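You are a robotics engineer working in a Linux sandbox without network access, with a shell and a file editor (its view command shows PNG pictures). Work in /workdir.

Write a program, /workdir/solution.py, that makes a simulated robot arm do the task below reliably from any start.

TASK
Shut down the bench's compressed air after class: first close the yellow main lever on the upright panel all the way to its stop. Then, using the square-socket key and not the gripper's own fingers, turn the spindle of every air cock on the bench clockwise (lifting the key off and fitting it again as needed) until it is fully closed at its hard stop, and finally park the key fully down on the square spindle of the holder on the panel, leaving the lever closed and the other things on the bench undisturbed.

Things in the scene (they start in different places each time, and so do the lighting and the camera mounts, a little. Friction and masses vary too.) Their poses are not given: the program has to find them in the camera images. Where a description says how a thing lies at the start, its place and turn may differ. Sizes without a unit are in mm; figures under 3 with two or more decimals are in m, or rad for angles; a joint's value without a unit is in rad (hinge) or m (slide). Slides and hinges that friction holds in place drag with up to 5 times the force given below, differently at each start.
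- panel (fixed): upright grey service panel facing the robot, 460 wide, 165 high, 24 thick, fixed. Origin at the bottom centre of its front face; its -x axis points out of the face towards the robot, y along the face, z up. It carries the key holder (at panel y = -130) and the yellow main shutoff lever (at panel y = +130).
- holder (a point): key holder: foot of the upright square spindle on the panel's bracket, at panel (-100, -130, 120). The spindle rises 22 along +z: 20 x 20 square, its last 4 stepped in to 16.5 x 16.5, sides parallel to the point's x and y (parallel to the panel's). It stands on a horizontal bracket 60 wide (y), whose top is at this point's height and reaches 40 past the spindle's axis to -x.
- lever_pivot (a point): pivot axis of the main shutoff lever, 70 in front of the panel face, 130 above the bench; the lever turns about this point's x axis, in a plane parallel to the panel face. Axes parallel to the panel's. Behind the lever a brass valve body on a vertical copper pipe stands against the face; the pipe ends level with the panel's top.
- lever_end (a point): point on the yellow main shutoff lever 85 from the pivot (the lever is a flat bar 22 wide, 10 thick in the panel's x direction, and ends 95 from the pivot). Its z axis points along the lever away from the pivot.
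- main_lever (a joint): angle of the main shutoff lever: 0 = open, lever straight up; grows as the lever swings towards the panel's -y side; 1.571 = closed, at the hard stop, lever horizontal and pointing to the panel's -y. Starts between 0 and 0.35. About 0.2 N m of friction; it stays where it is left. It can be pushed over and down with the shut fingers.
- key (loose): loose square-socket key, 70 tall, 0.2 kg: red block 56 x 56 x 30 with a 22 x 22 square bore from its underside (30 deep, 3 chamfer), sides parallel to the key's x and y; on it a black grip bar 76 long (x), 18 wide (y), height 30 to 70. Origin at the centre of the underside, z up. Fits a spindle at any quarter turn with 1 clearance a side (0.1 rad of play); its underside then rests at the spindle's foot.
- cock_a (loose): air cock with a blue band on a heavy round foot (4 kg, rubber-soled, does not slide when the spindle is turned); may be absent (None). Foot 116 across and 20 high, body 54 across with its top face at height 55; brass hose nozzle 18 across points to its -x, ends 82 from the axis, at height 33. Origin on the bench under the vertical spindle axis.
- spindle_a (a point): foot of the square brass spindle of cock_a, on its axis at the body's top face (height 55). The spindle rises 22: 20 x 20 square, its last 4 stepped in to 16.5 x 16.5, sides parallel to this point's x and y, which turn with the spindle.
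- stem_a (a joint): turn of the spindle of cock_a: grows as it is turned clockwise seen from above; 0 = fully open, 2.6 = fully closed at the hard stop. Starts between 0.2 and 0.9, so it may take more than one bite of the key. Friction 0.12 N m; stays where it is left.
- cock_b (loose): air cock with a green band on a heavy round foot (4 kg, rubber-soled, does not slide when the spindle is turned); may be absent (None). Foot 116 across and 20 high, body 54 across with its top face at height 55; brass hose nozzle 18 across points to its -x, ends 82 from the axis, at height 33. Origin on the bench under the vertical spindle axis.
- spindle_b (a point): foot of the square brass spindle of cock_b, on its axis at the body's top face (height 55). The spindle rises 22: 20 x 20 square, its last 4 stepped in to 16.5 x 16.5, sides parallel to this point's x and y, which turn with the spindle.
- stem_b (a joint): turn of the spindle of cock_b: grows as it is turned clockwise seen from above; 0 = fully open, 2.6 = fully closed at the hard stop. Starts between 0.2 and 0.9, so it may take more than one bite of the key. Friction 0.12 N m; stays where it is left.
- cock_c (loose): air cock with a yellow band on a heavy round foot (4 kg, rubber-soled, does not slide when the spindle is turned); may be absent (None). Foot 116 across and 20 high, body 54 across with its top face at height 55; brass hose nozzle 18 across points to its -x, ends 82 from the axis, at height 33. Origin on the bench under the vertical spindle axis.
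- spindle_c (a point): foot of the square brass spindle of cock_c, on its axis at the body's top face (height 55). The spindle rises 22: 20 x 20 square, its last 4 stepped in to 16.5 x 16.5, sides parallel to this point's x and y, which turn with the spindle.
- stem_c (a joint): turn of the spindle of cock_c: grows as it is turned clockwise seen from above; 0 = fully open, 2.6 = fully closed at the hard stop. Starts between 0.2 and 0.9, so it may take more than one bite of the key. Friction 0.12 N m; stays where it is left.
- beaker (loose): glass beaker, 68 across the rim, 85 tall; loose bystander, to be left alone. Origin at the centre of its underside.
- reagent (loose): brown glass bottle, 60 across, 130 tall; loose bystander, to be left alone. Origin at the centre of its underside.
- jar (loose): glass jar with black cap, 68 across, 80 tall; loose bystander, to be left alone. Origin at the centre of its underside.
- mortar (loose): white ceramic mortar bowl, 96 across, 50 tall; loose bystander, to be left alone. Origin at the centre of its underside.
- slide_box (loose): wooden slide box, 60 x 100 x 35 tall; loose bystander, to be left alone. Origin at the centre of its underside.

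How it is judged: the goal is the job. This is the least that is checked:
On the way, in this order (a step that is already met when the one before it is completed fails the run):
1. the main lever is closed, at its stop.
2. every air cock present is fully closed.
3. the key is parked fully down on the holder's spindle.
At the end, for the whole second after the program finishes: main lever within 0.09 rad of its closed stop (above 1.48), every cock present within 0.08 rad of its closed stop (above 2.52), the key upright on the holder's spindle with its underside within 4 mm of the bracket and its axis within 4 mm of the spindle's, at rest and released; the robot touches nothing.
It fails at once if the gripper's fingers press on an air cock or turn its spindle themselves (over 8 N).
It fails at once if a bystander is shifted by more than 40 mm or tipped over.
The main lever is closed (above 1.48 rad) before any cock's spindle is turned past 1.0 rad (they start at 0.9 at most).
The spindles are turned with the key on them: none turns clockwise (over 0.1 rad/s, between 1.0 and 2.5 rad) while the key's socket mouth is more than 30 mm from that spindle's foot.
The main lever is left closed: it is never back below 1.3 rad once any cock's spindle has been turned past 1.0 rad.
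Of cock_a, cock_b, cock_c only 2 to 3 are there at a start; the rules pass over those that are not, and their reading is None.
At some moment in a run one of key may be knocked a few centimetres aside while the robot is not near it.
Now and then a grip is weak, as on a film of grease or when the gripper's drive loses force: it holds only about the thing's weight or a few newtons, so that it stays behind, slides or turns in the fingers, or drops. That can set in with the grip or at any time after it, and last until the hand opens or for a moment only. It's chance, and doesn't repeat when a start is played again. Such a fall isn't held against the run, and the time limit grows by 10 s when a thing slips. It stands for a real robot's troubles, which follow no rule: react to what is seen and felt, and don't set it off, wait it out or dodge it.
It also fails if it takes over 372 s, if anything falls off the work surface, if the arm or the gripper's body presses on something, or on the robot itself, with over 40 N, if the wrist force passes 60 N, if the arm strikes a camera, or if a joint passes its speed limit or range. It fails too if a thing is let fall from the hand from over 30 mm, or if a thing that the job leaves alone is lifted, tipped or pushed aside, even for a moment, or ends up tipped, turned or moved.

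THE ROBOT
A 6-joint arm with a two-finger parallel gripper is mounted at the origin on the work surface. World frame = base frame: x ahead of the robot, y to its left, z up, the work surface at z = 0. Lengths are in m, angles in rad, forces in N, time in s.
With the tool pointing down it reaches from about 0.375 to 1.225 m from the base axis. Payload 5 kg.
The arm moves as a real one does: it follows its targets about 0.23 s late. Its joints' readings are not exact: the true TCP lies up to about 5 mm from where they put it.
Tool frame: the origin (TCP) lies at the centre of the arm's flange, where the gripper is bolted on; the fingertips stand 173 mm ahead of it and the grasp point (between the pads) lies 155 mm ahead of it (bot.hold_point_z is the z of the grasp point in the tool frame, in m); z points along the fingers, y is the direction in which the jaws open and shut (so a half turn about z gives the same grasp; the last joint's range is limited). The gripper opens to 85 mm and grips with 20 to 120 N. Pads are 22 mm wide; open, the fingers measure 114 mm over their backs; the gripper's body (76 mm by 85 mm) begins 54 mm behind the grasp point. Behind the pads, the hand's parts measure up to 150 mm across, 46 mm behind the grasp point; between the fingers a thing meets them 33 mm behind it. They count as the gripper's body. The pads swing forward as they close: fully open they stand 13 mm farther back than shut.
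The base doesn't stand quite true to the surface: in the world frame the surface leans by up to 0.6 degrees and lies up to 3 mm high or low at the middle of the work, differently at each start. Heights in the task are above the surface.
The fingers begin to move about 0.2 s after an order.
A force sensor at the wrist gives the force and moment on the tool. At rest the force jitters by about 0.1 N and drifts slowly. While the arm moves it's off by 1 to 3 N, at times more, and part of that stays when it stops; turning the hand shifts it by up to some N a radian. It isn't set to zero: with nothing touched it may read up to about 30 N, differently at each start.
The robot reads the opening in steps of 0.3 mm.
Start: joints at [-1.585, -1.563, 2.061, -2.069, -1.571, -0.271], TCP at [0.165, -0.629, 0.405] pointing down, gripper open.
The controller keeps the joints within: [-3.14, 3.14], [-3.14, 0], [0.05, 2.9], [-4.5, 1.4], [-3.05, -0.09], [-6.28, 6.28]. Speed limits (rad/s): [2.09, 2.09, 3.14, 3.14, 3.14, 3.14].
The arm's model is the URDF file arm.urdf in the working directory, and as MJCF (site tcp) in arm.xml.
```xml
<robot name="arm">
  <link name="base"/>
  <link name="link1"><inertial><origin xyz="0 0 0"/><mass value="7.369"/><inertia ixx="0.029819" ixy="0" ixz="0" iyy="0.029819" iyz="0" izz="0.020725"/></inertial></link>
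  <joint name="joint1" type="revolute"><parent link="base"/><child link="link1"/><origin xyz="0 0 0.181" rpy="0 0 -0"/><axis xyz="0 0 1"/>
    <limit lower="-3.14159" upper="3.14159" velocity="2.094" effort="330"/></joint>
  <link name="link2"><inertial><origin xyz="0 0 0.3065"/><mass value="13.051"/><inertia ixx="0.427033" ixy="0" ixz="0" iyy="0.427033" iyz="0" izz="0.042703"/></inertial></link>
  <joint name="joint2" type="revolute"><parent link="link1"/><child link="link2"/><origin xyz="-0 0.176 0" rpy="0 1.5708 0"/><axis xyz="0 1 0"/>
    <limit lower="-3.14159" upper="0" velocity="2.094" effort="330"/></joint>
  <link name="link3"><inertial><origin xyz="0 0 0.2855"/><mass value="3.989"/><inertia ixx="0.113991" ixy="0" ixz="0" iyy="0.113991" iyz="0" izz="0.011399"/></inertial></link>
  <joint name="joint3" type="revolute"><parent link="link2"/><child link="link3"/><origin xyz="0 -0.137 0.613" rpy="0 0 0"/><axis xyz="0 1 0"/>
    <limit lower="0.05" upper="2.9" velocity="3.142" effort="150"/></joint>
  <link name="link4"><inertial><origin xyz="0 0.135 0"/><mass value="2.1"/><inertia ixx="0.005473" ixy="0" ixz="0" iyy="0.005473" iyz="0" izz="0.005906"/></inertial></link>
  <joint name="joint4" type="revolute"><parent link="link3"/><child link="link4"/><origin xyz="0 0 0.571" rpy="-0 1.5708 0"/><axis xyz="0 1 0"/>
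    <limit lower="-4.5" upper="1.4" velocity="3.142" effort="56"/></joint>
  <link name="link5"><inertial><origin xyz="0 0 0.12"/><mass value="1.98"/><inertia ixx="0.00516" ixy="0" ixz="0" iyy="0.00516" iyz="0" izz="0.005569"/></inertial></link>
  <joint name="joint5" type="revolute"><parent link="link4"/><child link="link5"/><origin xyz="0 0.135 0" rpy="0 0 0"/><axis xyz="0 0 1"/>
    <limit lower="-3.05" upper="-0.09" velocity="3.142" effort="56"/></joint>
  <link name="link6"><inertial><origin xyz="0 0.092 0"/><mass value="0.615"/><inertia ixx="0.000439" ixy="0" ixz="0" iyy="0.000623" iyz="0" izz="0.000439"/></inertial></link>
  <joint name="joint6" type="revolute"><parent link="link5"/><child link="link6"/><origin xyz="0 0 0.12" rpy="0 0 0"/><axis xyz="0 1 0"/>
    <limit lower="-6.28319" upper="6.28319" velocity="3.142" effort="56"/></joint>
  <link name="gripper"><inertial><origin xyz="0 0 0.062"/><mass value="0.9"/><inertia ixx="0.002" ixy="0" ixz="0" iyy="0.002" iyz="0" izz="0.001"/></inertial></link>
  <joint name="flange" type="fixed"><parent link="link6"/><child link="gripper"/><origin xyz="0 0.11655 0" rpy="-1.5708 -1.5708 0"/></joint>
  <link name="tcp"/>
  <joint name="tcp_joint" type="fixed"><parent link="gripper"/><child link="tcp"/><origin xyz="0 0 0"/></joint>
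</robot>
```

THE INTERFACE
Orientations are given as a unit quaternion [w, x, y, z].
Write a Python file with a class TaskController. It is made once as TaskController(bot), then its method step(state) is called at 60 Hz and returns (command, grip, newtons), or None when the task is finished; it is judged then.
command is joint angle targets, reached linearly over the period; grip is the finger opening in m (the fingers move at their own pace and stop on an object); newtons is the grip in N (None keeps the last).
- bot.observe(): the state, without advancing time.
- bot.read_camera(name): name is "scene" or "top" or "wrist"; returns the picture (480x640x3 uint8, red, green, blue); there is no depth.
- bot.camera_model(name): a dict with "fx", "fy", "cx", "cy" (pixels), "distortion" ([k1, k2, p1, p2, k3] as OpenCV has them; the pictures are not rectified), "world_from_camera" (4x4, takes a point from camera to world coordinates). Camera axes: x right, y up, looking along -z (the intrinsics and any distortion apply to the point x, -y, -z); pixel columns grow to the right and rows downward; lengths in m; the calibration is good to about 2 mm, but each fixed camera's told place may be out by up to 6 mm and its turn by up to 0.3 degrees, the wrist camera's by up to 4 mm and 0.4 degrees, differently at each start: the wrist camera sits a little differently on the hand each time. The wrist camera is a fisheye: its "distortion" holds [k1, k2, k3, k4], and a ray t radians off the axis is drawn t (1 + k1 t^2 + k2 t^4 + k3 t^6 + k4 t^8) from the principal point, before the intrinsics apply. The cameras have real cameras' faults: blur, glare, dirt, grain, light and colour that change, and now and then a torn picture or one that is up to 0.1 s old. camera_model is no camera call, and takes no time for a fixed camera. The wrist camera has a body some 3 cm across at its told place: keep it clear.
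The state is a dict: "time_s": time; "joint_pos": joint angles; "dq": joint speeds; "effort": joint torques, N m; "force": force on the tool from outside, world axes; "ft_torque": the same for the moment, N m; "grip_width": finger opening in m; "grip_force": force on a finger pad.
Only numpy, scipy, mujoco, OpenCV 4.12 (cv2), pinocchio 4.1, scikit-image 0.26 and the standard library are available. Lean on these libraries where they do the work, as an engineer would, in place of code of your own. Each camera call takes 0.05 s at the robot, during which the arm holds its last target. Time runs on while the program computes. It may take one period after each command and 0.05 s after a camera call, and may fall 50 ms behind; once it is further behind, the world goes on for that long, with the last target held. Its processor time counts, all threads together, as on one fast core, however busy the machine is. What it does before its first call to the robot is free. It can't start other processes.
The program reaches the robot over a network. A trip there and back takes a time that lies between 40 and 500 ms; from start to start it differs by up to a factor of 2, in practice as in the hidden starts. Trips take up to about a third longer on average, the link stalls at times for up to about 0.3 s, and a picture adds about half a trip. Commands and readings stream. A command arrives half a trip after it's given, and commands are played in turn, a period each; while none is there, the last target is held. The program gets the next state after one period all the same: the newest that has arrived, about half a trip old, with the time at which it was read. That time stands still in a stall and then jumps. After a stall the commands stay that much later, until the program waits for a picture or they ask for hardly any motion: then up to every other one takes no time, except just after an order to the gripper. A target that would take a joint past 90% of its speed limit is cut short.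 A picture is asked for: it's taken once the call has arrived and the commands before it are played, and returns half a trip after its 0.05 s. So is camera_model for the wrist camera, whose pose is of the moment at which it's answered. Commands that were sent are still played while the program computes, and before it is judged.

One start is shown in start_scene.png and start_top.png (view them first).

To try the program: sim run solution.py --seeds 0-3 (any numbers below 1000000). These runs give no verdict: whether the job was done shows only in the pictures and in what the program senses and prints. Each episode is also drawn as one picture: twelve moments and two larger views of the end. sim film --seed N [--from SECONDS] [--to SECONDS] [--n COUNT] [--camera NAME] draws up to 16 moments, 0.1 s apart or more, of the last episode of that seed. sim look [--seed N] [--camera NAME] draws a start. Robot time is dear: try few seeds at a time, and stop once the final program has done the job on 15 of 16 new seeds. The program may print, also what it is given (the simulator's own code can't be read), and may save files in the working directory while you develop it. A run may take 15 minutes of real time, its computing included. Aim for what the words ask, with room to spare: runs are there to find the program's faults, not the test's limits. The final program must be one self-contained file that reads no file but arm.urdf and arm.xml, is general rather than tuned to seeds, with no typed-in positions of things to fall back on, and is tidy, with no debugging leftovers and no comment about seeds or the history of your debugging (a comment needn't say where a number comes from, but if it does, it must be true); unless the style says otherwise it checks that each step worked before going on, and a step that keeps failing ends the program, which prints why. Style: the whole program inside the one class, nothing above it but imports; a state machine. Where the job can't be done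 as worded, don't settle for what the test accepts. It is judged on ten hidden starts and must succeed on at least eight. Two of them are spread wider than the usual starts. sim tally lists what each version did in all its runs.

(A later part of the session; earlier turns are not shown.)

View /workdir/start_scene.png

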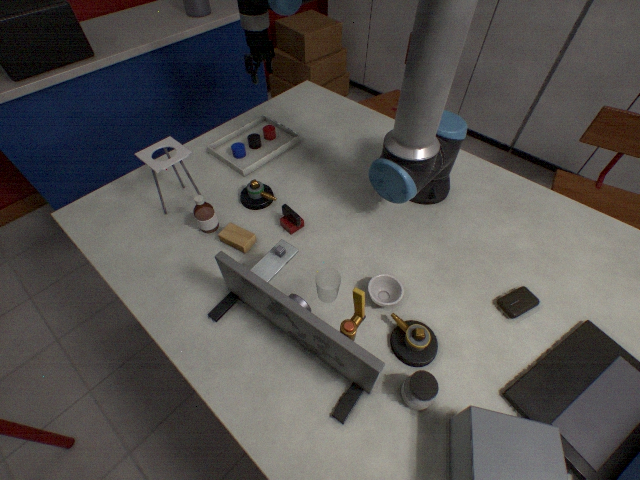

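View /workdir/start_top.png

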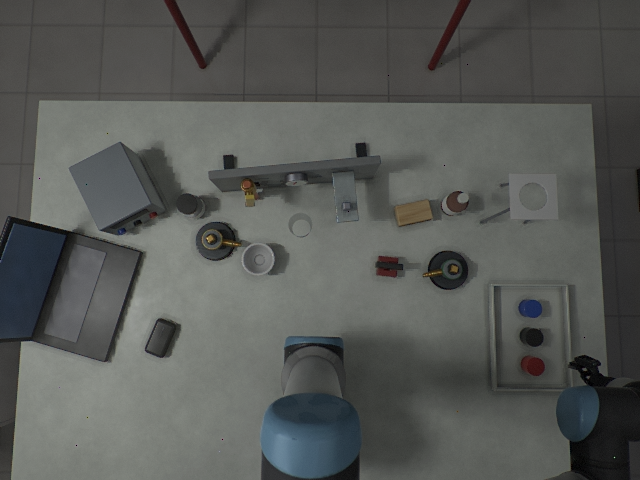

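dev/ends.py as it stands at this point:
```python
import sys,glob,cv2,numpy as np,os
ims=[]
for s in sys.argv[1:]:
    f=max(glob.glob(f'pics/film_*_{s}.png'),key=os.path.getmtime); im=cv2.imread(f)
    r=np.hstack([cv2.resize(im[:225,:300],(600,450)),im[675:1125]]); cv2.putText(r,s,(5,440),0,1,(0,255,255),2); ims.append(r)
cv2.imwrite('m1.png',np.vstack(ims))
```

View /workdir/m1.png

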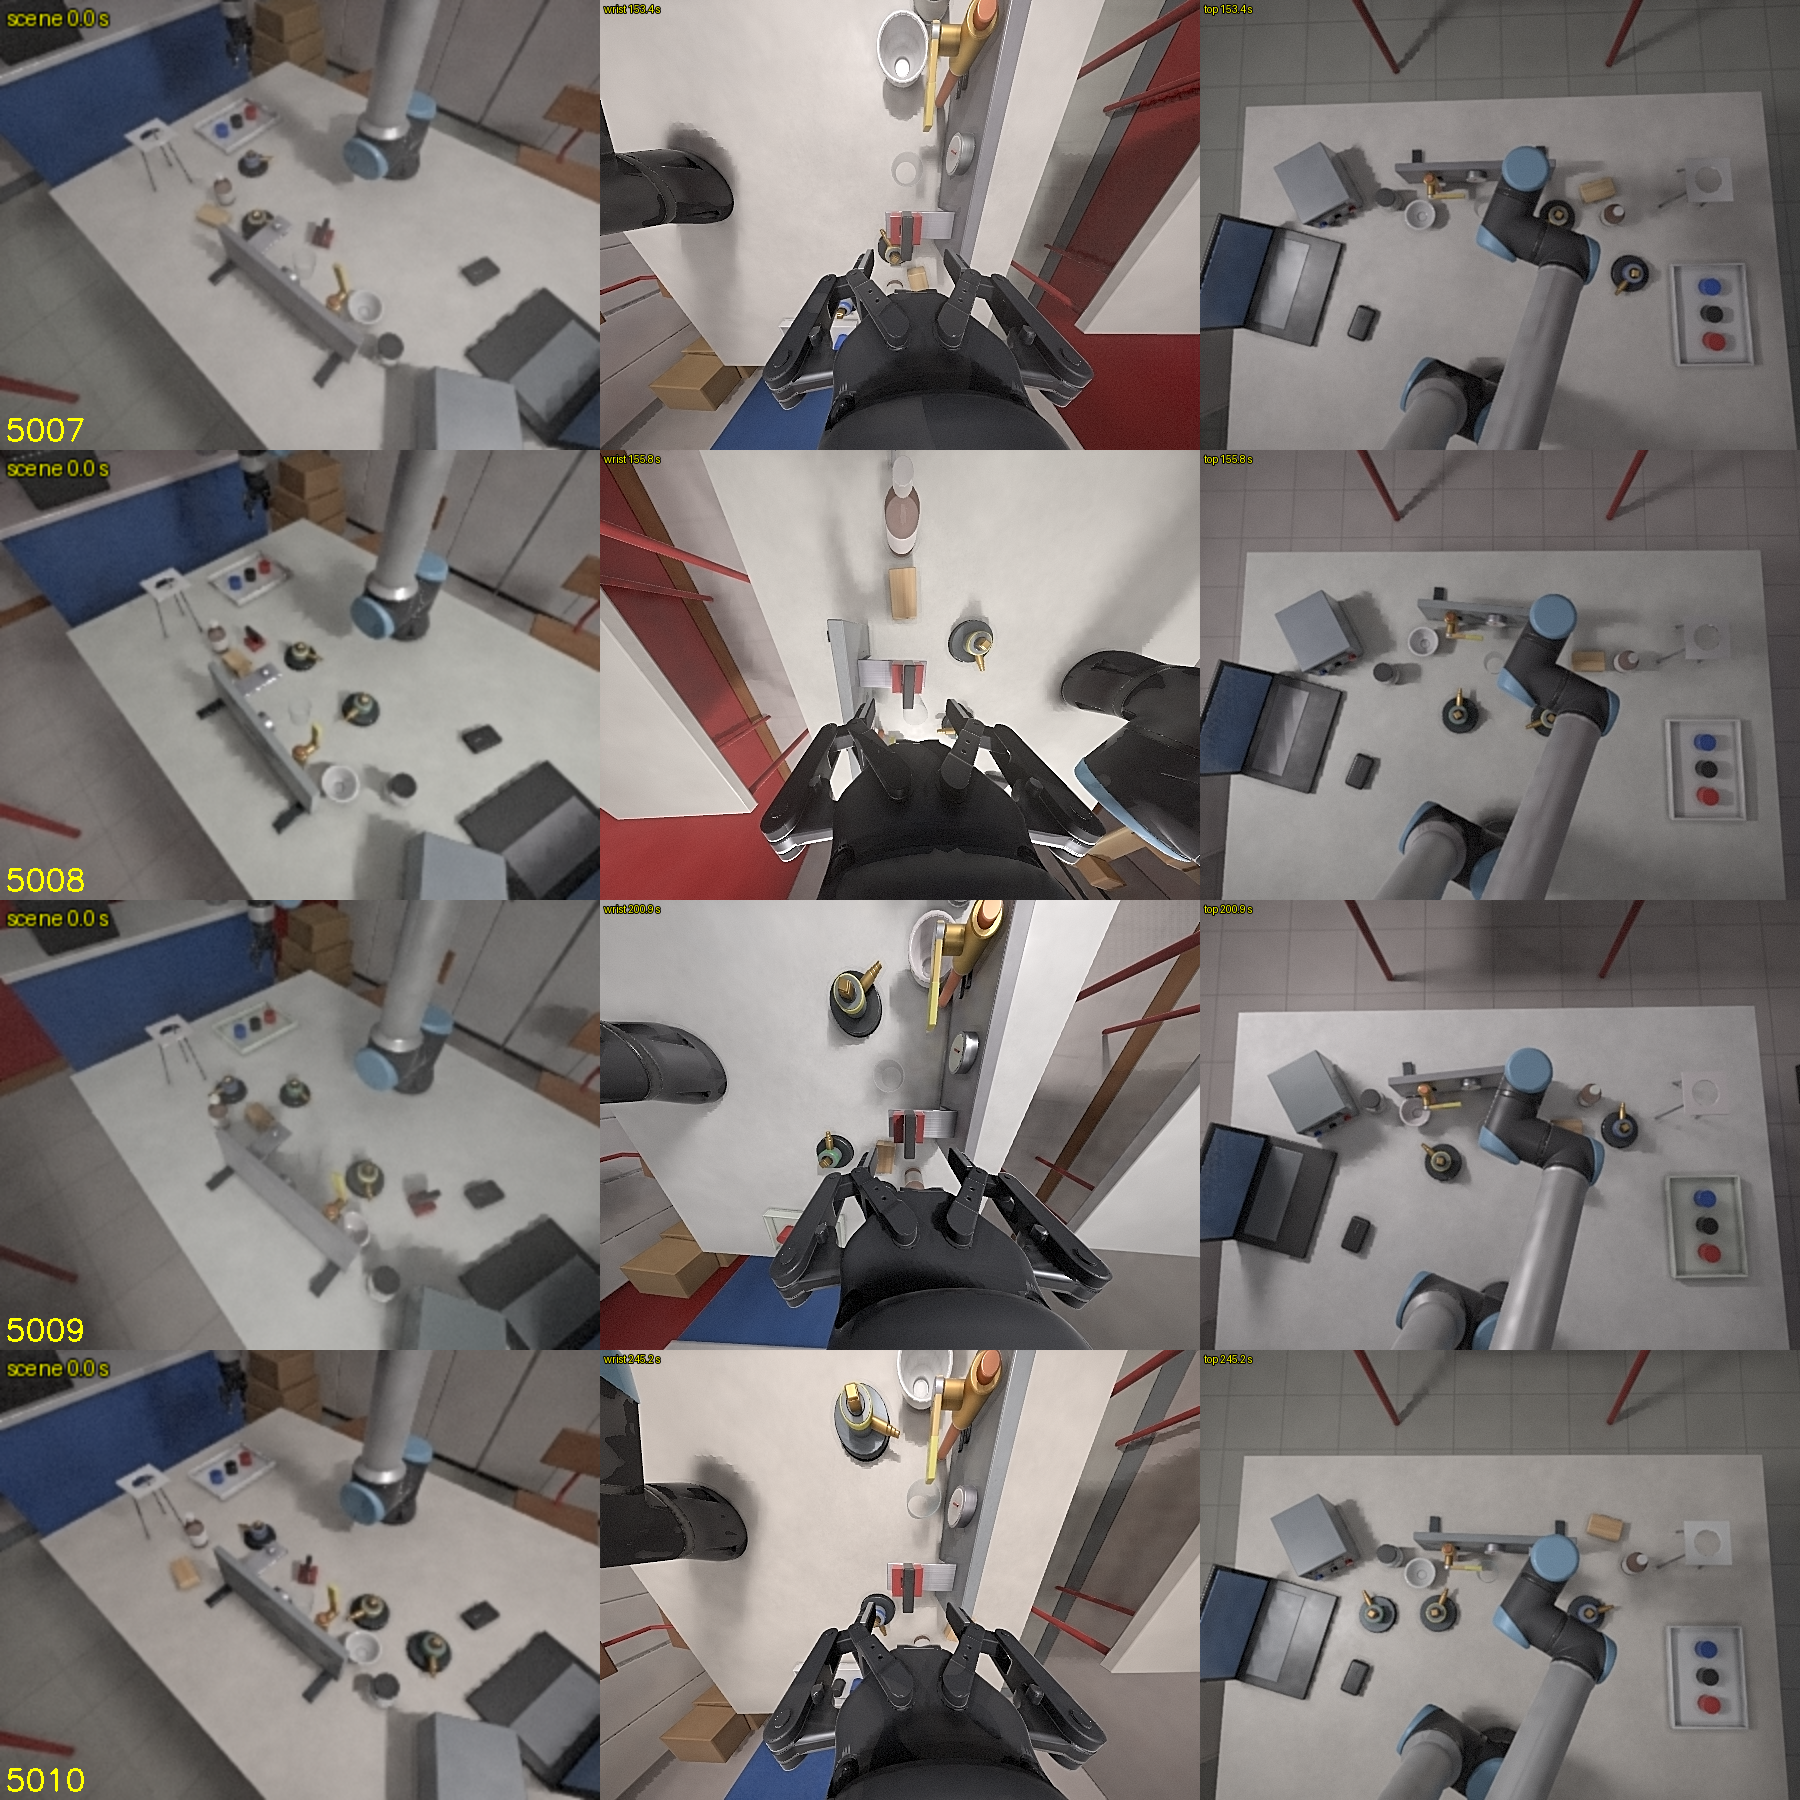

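```bash
cd /workdir && sim run solution.py --seeds 5011-5014 2>&1 | cut -c1-200; sim tally | tail -1; python dev/ends.py 5011 5012 5013 5014
```

```text
seed 5011: ran (199.56 s, 8.13 s of it while the program computed)
  peaks (forces smoothed over 0.04 s; joint_speed as a share of its limit): {'wrist_N': 20.47, 'joint_speed': 0.6}
  printed:
    [ 15.7 s] measure_panel: lever at 0.19 rad
    [ 35.0 s] close_lever: stop felt at 1.59 rad, lever seen at 1.53 rad
    [ 68.5 s] measure_cocks: stems at 0.27, 0.72, 0.67 rad
    [112.5 s] turn_key: turned to 2.67 rad, stop felt
    [116.9 s] check_cock: stem seen at 2.59 rad, closed
    [142.1 s] turn_key: turned to 2.69 rad, stop felt
    [146.6 s] check_cock: stem seen at 2.61 rad, closed
    [171.9 s] turn_key: turned to 2.68 rad, stop felt
    [176.4 s] check_cock: stem seen at 2.61 rad, closed
    [198.1 s] release_key: done: lever closed, 3 cocks closed, key parked
seed 5012: ran (164.48 s, 6.83 s of it while the program computed)
  peaks (forces smoothed over 0.04 s; joint_speed as a share of its limit): {'wrist_N': 36.01, 'joint_speed': 0.59}
  printed:
    [ 16.6 s] measure_panel: lever at 0.26 rad
    [ 37.5 s] close_lever: stop felt at 1.64 rad, lever seen at 1.57 rad
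    [ 62.5 s] measure_cocks: stems at 0.57, 0.42 rad
    [106.9 s] turn_key: turned to 2.66 rad, stop felt
    [111.6 s] check_cock: stem seen at 2.60 rad, closed
    [136.7 s] turn_key: turned to 2.69 rad, stop felt
    [141.5 s] check_cock: stem seen at 2.61 rad, closed
    [163.0 s] release_key: done: lever closed, 2 cocks closed, key parked
seed 5013: ran (231.66 s, 8.93 s of it while the program computed)
  peaks (forces smoothed over 0.04 s; joint_speed as a share of its limit): {'wrist_N': 32.87, 'joint_speed': 0.57}
  printed:
    [ 15.2 s] measure_panel: lever at 0.05 rad
    [ 35.4 s] close_lever: stop felt at 1.60 rad, lever seen at 1.56 rad
    [ 69.1 s] measure_cocks: stems at 0.40, 0.62, 0.75 rad
    [117.9 s] turn_key: turned to 2.07 rad
    [122.5 s] check_cock: stem seen at 2.00 rad
    [144.4 s] turn_key: turned to 2.70 rad, stop felt
    [148.9 s] check_cock: stem seen at 2.63 rad, closed
    [172.4 s] turn_key: turned to 2.68 rad, stop felt
    [176.8 s] check_cock: stem seen at 2.60 rad, closed
    [200.4 s] turn_key: turned to 2.69 rad, stop felt
    [204.8 s] check_cock: stem seen at 2.61 rad, closed
    [230.2 s] release_key: done: lever closed, 3 cocks closed, key parked
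seed 5014: ran (201.09 s, 9.42 s of it while the program computed)
  peaks (forces smoothed over 0.04 s; joint_speed as a share of its limit): {'wrist_N': 29.41, 'joint_speed': 0.58}
  printed:
    [ 15.7 s] measure_panel: lever at 0.18 rad
    [ 35.6 s] close_lever: stop felt at 1.59 rad, lever seen at 1.55 rad
    [ 69.4 s] measure_cocks: stems at 0.63, 0.46, 0.39 rad
    [113.5 s] turn_key: turned to 2.66 rad, stop felt
    [118.2 s] check_cock: stem seen at 2.61 rad, closed
    [142.7 s] turn_key: turned to 2.65 rad, stop felt
    [147.5 s] check_cock: stem seen at 2.59 rad, closed
    [172.5 s] turn_key: turned to 2.67 rad, stop felt
    [177.1 s] check_cock: stem seen at 2.63 rad, closed
    [199.6 s] release_key: done: lever closed, 3 cocks closed, key parked
seed 5011 drawn, picture: /workdir/pics/film_96_5011.png
seed 5012 drawn, picture: /workdir/pics/film_96_5012.png
seed 5013 drawn, picture: /workdir/pics/film_96_5013.png
seed 5014 drawn, picture: /workdir/pics/film_96_5014.png
4 run
version 20, solution.py as it stands: 12 runs, on seeds 5003-5014; peak wrist force 36 N, highest fall 0 mm, largest shift of a thing to be left alone 0 mm
```

View /workdir/m1.png

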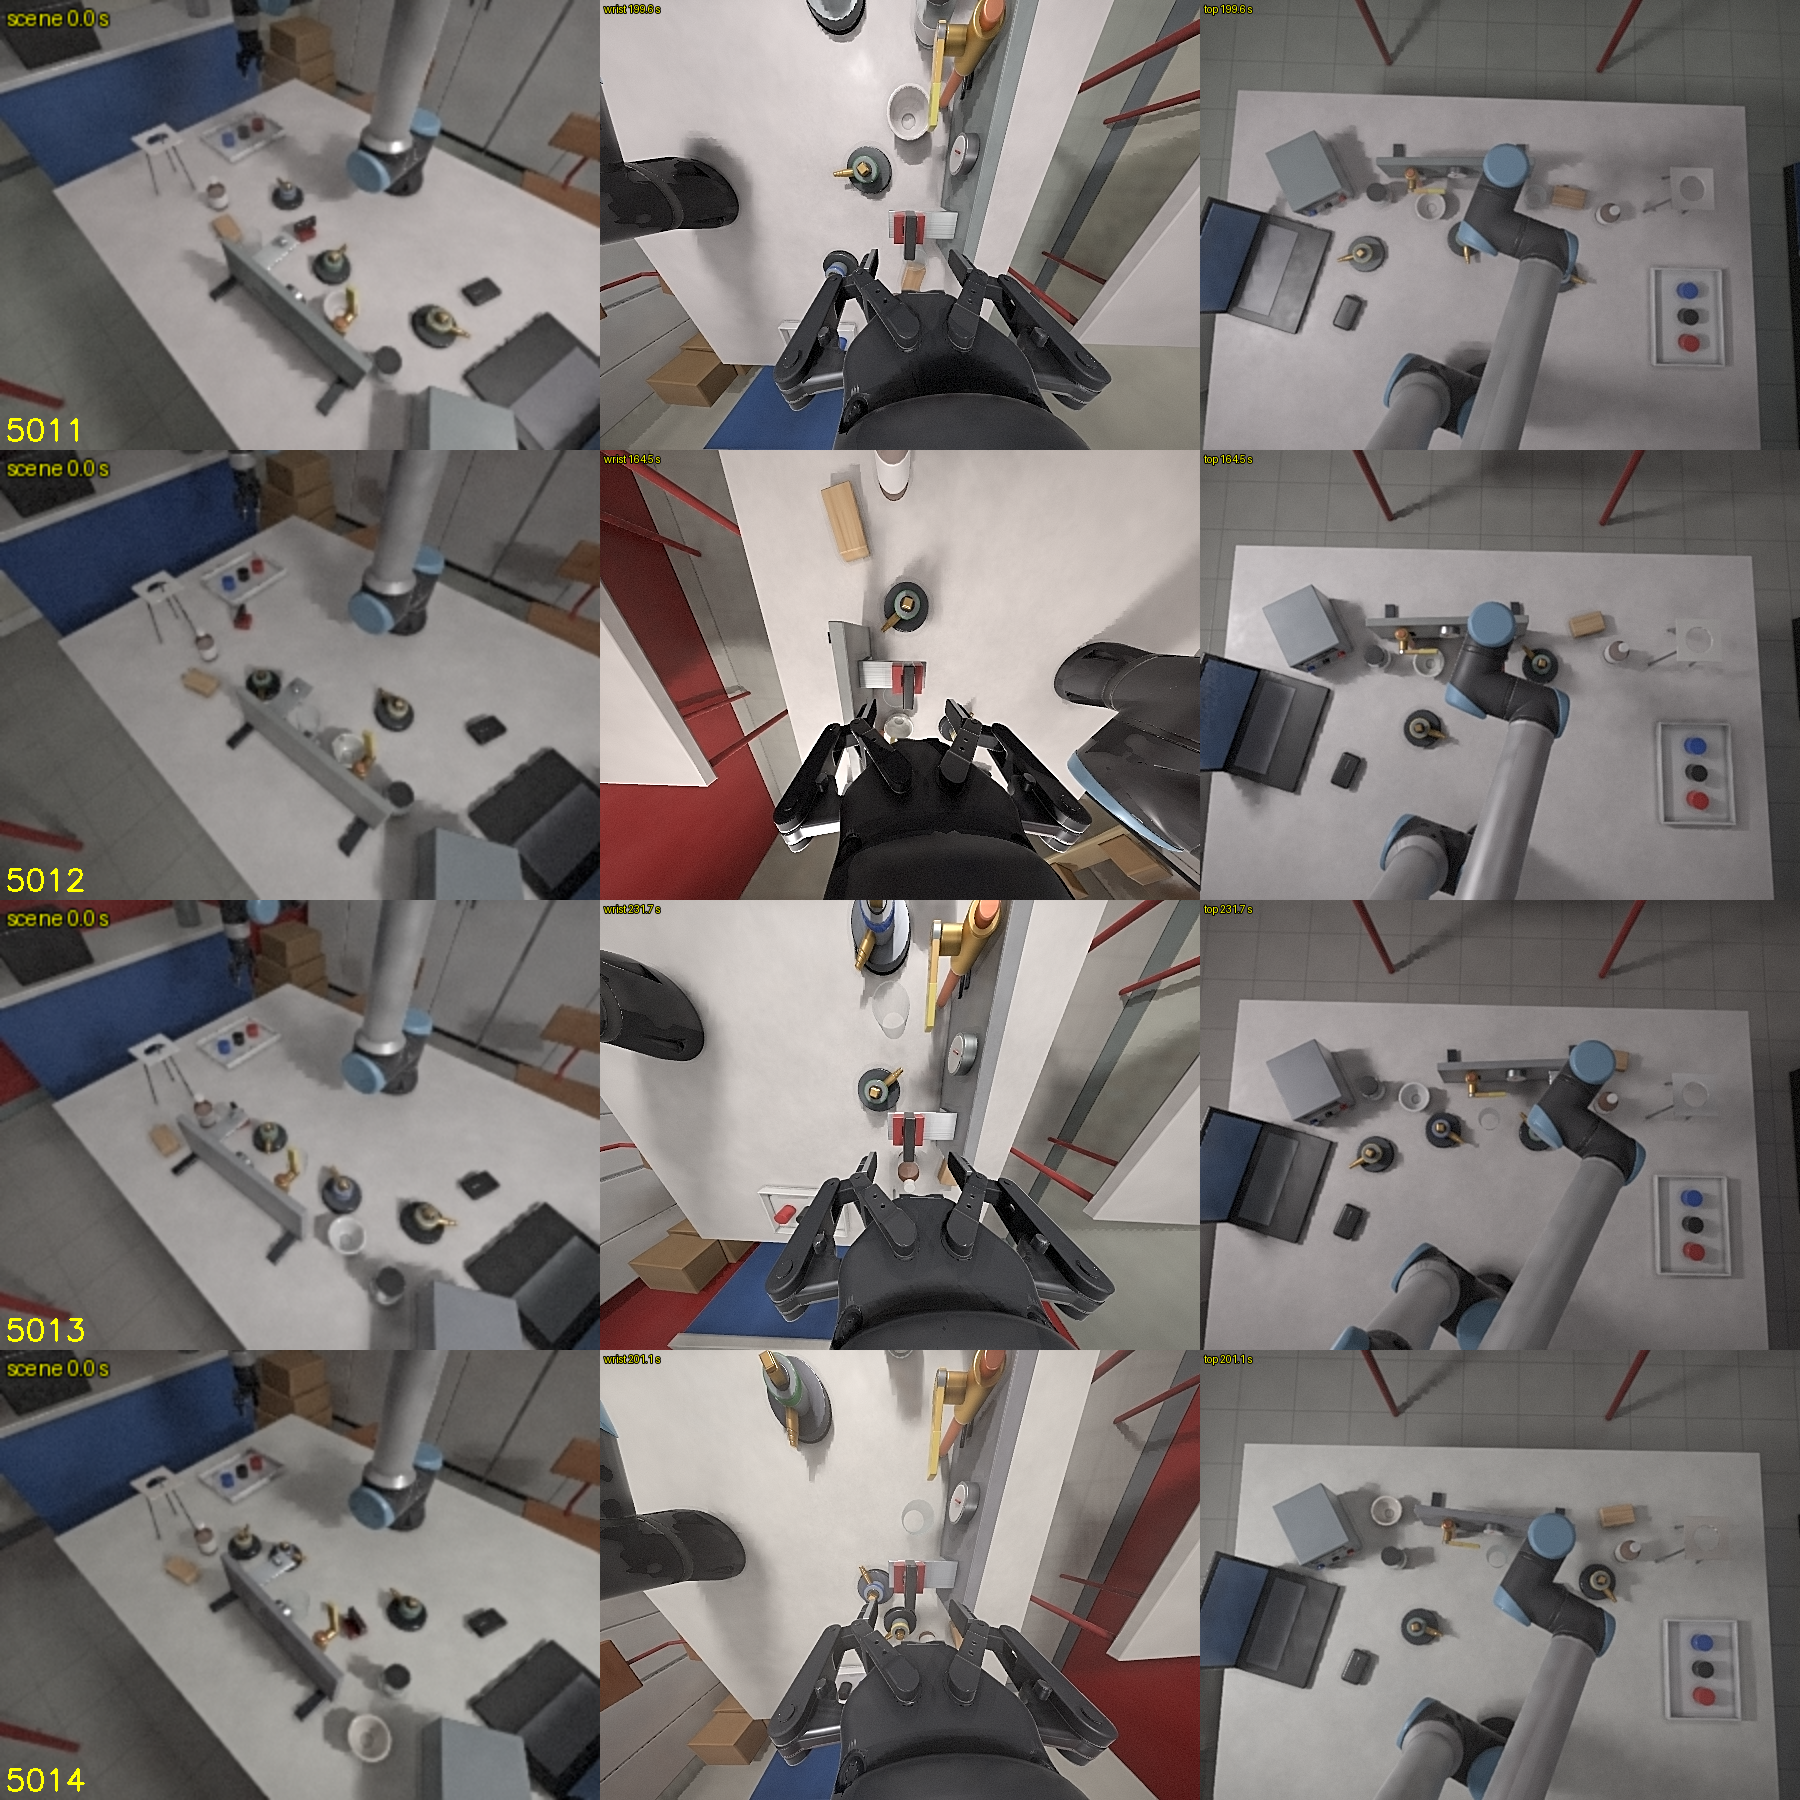

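```bash
cd /workdir && sim run solution.py --seeds 5015-5019 2>&1 | cut -c1-200; sim tally | tail -1; python dev/ends.py 5015 5016 5017 5018 5019
```

```text
seed 5015: ran (159.33 s, 6.62 s of it while the program computed)
  peaks (forces smoothed over 0.04 s; joint_speed as a share of its limit): {'wrist_N': 27.26, 'joint_speed': 0.58}
  printed:
    [ 13.9 s] measure_panel: lever at 0.15 rad
    [ 34.8 s] close_lever: stop felt at 1.63 rad, lever seen at 1.55 rad
    [ 59.6 s] measure_cocks: stems at 0.64, 0.53 rad
    [103.5 s] turn_key: turned to 2.66 rad, stop felt
    [107.7 s] check_cock: stem seen at 2.60 rad, closed
    [132.9 s] turn_key: turned to 2.70 rad, stop felt
    [137.2 s] check_cock: stem seen at 2.61 rad, closed
    [157.9 s] release_key: done: lever closed, 2 cocks closed, key parked
seed 5016: ran (161.74 s, 8.33 s of it while the program computed)
  peaks (forces smoothed over 0.04 s; joint_speed as a share of its limit): {'wrist_N': 30.06, 'joint_speed': 0.57}
  printed:
    [ 14.0 s] measure_panel: lever at 0.04 rad
    [ 32.4 s] close_lever: stop felt at 1.57 rad, lever seen at 1.55 rad
    [ 64.4 s] measure_cocks: stems at 0.58, 0.84, 0.92 rad
    [ 83.8 s] fit_key: a cock stands too close to the bracket or the lever for the key to turn
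    [106.6 s] turn_key: turned to 2.65 rad, stop felt
    [110.8 s] check_cock: stem seen at 2.62 rad, closed
    [134.3 s] turn_key: turned to 2.68 rad, stop felt
    [138.8 s] check_cock: stem seen at 2.63 rad, closed
    [160.3 s] release_key: key parked, but the job is NOT done: 1 cock(s) had no room for the key
seed 5017: ran (253.08 s, 10.1 s of it while the program computed)
  peaks (forces smoothed over 0.04 s; joint_speed as a share of its limit): {'wrist_N': 23.02, 'joint_speed': 0.59}
  printed:
    [ 14.7 s] measure_panel: lever at 0.20 rad
    [ 34.9 s] close_lever: stop felt at 1.62 rad, lever seen at 1.54 rad
    [ 65.2 s] measure_cocks: stems at 0.66, 0.44, 0.38 rad
    [ 89.4 s] lift_key: awkward grasp: standing the key on a free spot first
    [141.1 s] turn_key: turned to 0.84 rad, stop felt
    [145.3 s] check_cock: stem seen at 0.91 rad
    [167.5 s] turn_key: turned to 2.68 rad, stop felt
    [171.8 s] check_cock: stem seen at 2.60 rad, closed
    [195.7 s] turn_key: turned to 2.68 rad, stop felt
    [199.9 s] check_cock: stem seen at 2.61 rad, closed
    [224.7 s] turn_key: turned to 2.66 rad, stop felt
    [228.9 s] check_cock: stem seen at 2.62 rad, closed
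    [251.7 s] release_key: done: lever closed, 3 cocks closed, key parked
seed 5018: ran (256.99 s, 9.17 s of it while the program computed)
  peaks (forces smoothed over 0.04 s; joint_speed as a share of its limit): {'wrist_N': 29.45, 'joint_speed': 0.58}
  printed:
    [ 14.9 s] measure_panel: lever at -0.02 rad
    [ 35.0 s] close_lever: stop felt at 1.59 rad, lever seen at 1.55 rad
    [ 69.8 s] measure_cocks: stems at 0.37, 0.89, 0.48 rad
    [102.7 s] lift_key: awkward grasp: standing the key on a free spot first
    [170.2 s] turn_key: turned to 2.65 rad, stop felt
    [174.8 s] check_cock: stem seen at 2.61 rad, closed
    [199.8 s] turn_key: turned to 2.66 rad, stop felt
    [204.3 s] check_cock: stem seen at 2.59 rad, closed
    [227.1 s] turn_key: turned to 2.67 rad, stop felt
    [231.7 s] check_cock: stem seen at 2.61 rad, closed
    [255.5 s] release_key: done: lever closed, 3 cocks closed, key parked
seed 5019: ran (163.17 s, 5.76 s of it while the program computed)
  peaks (forces smoothed over 0.04 s; joint_speed as a share of its limit): {'wrist_N': 17.3, 'joint_speed': 0.59}
  printed:
    [ 14.6 s] measure_panel: lever at -0.02 rad
    [ 33.1 s] close_lever: stop felt at 1.57 rad, lever seen at 1.55 rad
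    [ 60.8 s] measure_cocks: stems at 0.77, 0.28 rad
    [103.5 s] turn_key: turned to 2.65 rad, stop felt
    [108.1 s] check_cock: stem seen at 2.59 rad, closed
    [134.1 s] turn_key: turned to 2.66 rad, stop felt
    [138.4 s] check_cock: stem seen at 2.61 rad, closed
    [161.7 s] release_key: done: lever closed, 2 cocks closed, key parked
seed 5015 drawn, picture: /workdir/pics/film_101_5015.png
seed 5016 drawn, picture: /workdir/pics/film_101_5016.png
seed 5017 drawn, picture: /workdir/pics/film_101_5017.png
seed 5018 drawn, picture: /workdir/pics/film_101_5018.png
seed 5019 drawn, picture: /workdir/pics/film_101_5019.png
5 run
version 20, solution.py as it stands: 17 runs, on seeds 5003-5019; peak wrist force 36 N, highest fall 0 mm, largest shift of a thing to be left alone 0 mm
```

View /workdir/m1.png

```bash
cd /workdir && md5sum solution.py && sim tally | cut -c1-220; grep -nE "^(import|from|class|def|[A-Za-z_]+ *=)" solution.py; grep -niE "seed|debug|open\(|imwrite" solution.py
```

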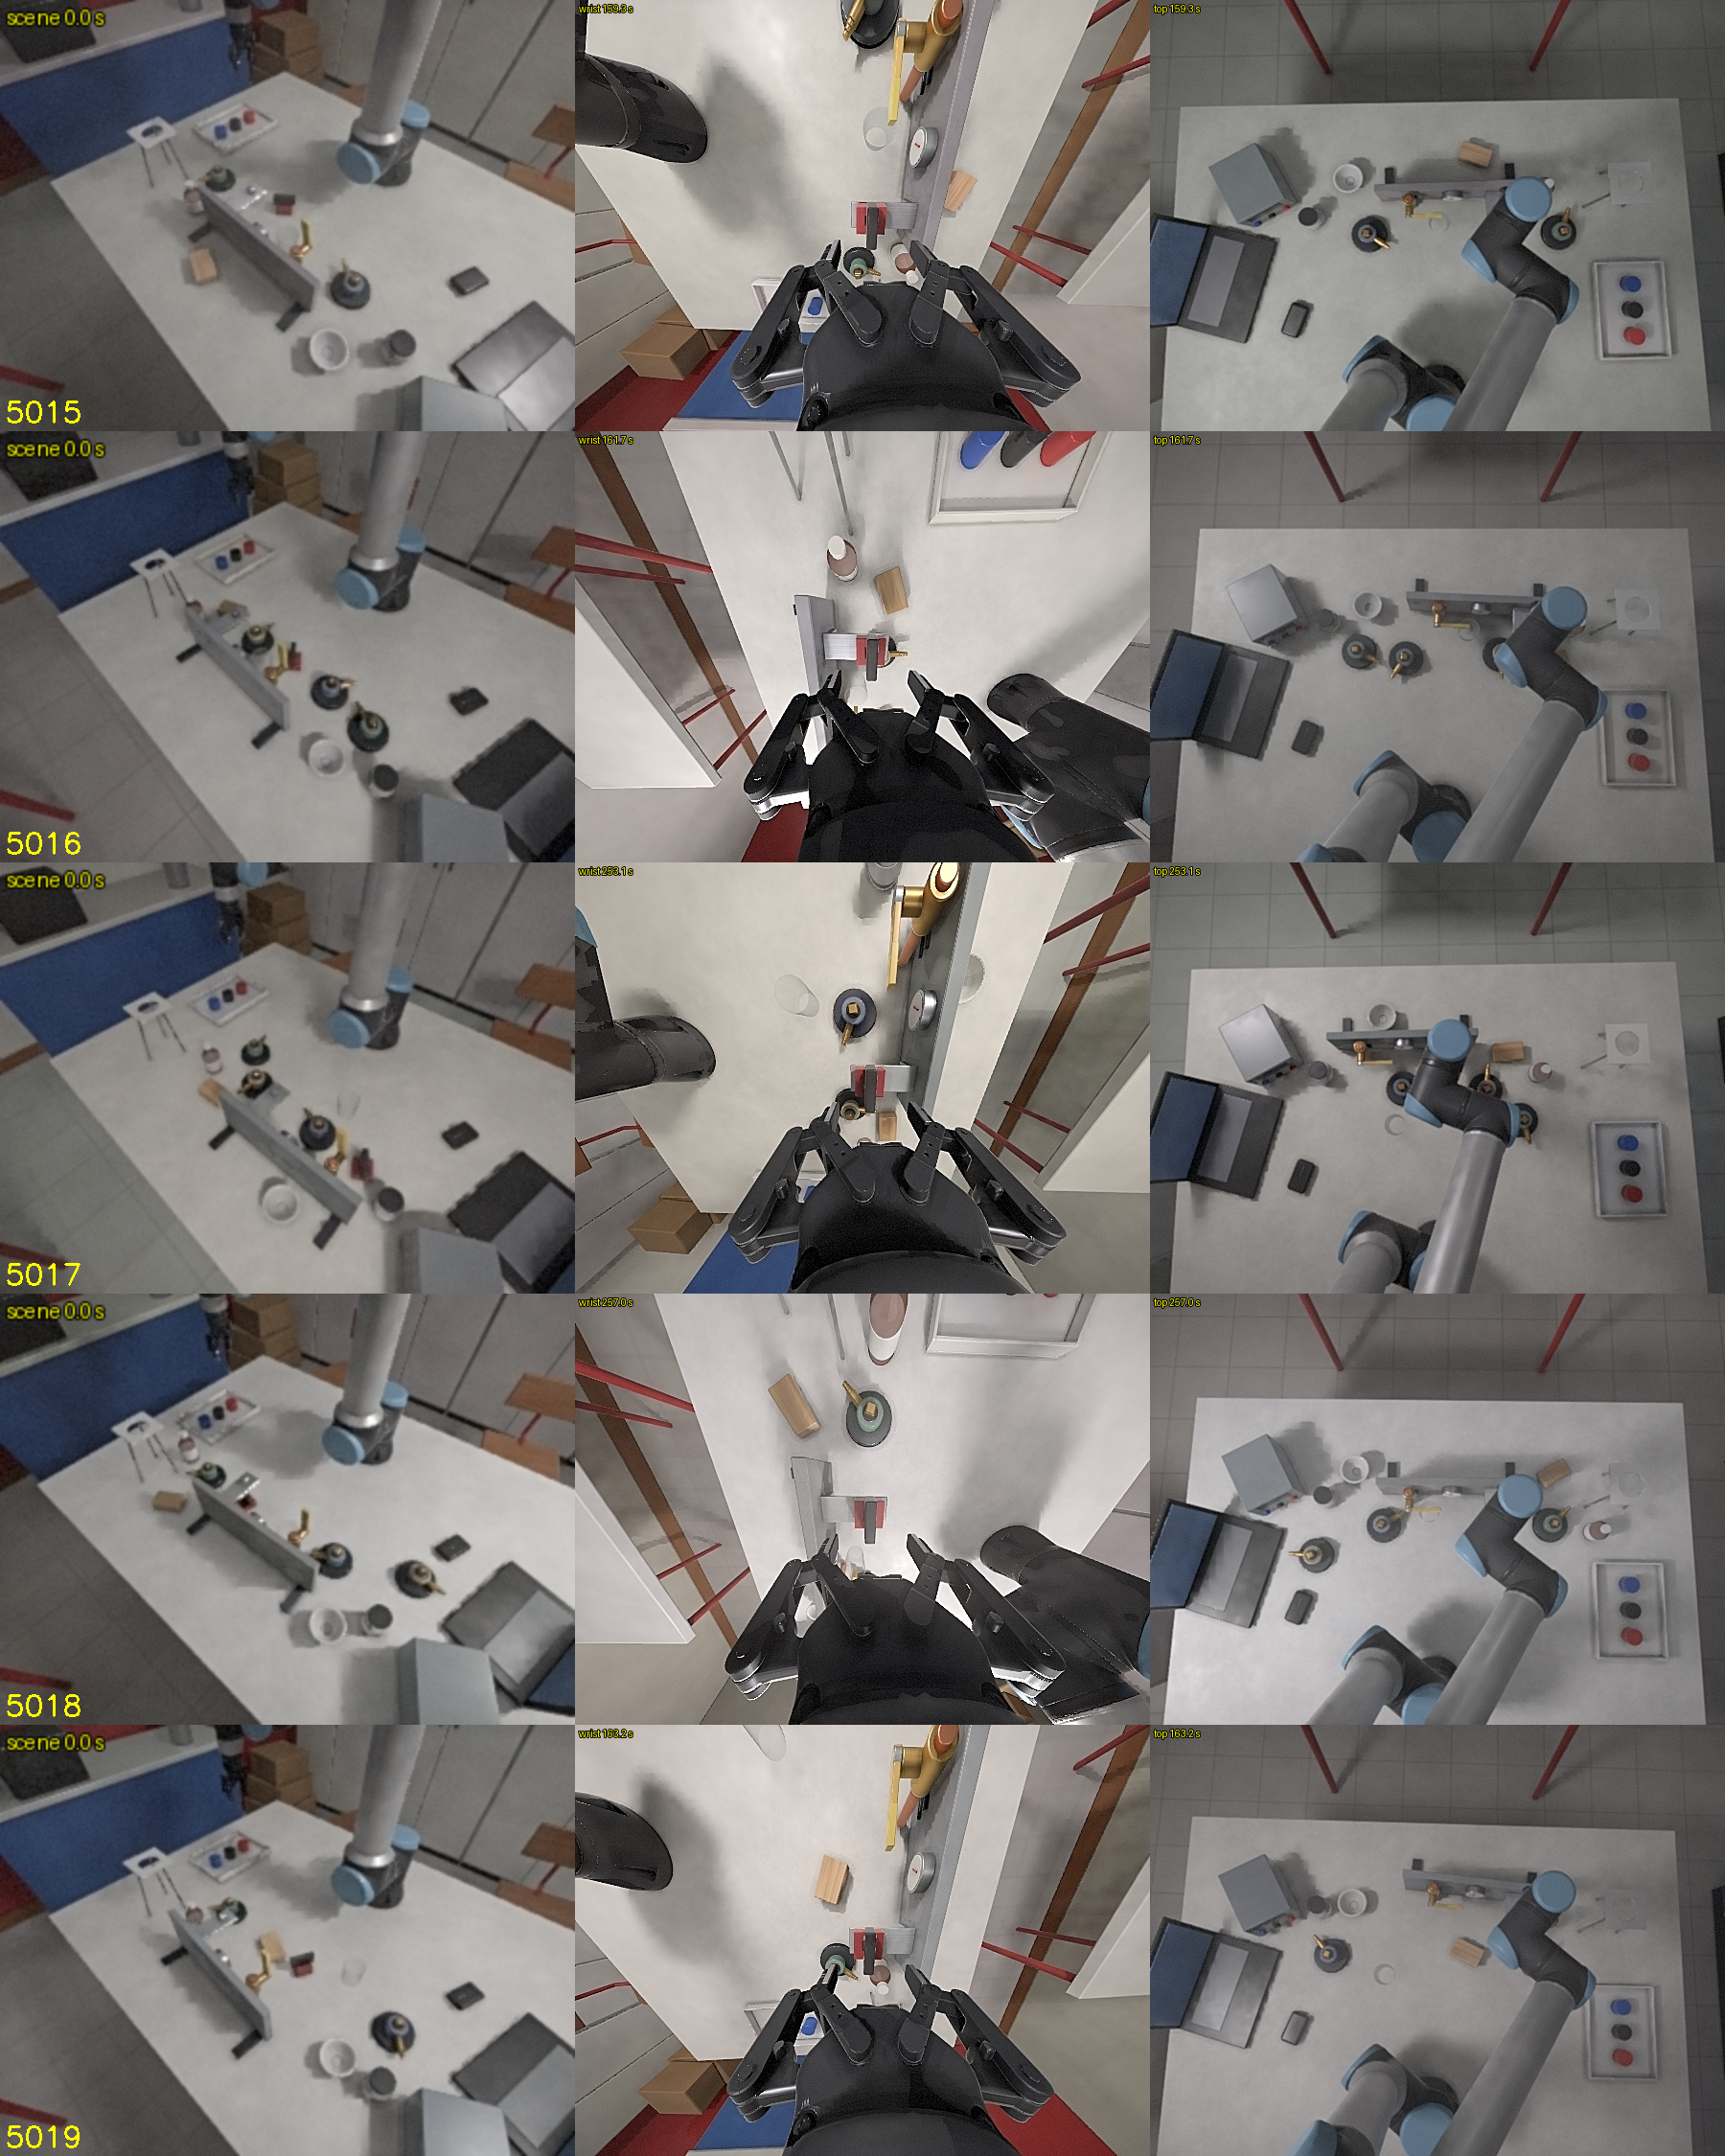

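```text
2198de02c15f98f8b2fc33087273d5b3  solution.py
versions 1-8: 33 runs
version 9, dev/sh.py: 2 runs, on seeds 0,4; peak wrist force 39 N, highest fall 0 mm, largest shift of a thing to be left alone 0 mm
version 10, dev/run.py: 8 runs, on seeds 113,126,134,145,149,182; peak wrist force 50 N, highest fall 0 mm, largest shift of a thing to be left alone 0 mm
version 11, solution.py: 8 runs, on seeds 2000-2007; peak wrist force 32 N, highest fall 1 mm, largest shift of a thing to be left alone 0 mm
version 12, dev/pn.py: 2 runs, on seeds 2001,2004; peak wrist force 1 N, highest fall 0 mm, largest shift of a thing to be left alone 0 mm
version 13, solution.py: 8 runs, on seeds 3000-3007; peak wrist force 35 N, highest fall 0 mm, largest shift of a thing to be left alone 2 mm
version 14, dev/g.py: 1 runs, on seeds 3007; peak wrist force 27 N, highest fall 0 mm, largest shift of a thing to be left alone 2 mm
version 15, solution.py: 12 runs, on seeds 3007-3018; peak wrist force 59 N, highest fall 0 mm, largest shift of a thing to be left alone 28 mm
version 16, dev/g2.py: 1 runs, on seeds 3016; peak wrist force 21 N, highest fall 0 mm, largest shift of a thing to be left alone 23 mm
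version 17, solution.py: 4 runs, on seeds 3016,4000-4002; peak wrist force 28 N, highest fall 0 mm, largest shift of a thing to be left alone 23 mm
version 18, dev/g.py: 1 runs, on seeds 3016; peak wrist force 33 N, highest fall 0 mm, largest shift of a thing to be left alone 23 mm
version 19, solution.py: 4 runs, on seeds 5000-5003; peak wrist force 27 N, highest fall 0 mm, largest shift of a thing to be left alone 1 mm
version 20, solution.py as it stands: 17 runs, on seeds 5003-5019; peak wrist force 36 N, highest fall 0 mm, largest shift of a thing to be left alone 0 mm
1:import functools
2:import itertools
3:from types import SimpleNamespace as Record
5:import cv2
6:import mujoco
7:import numpy as np
8:from scipy.optimize import least_squares
11:class TaskController:
```

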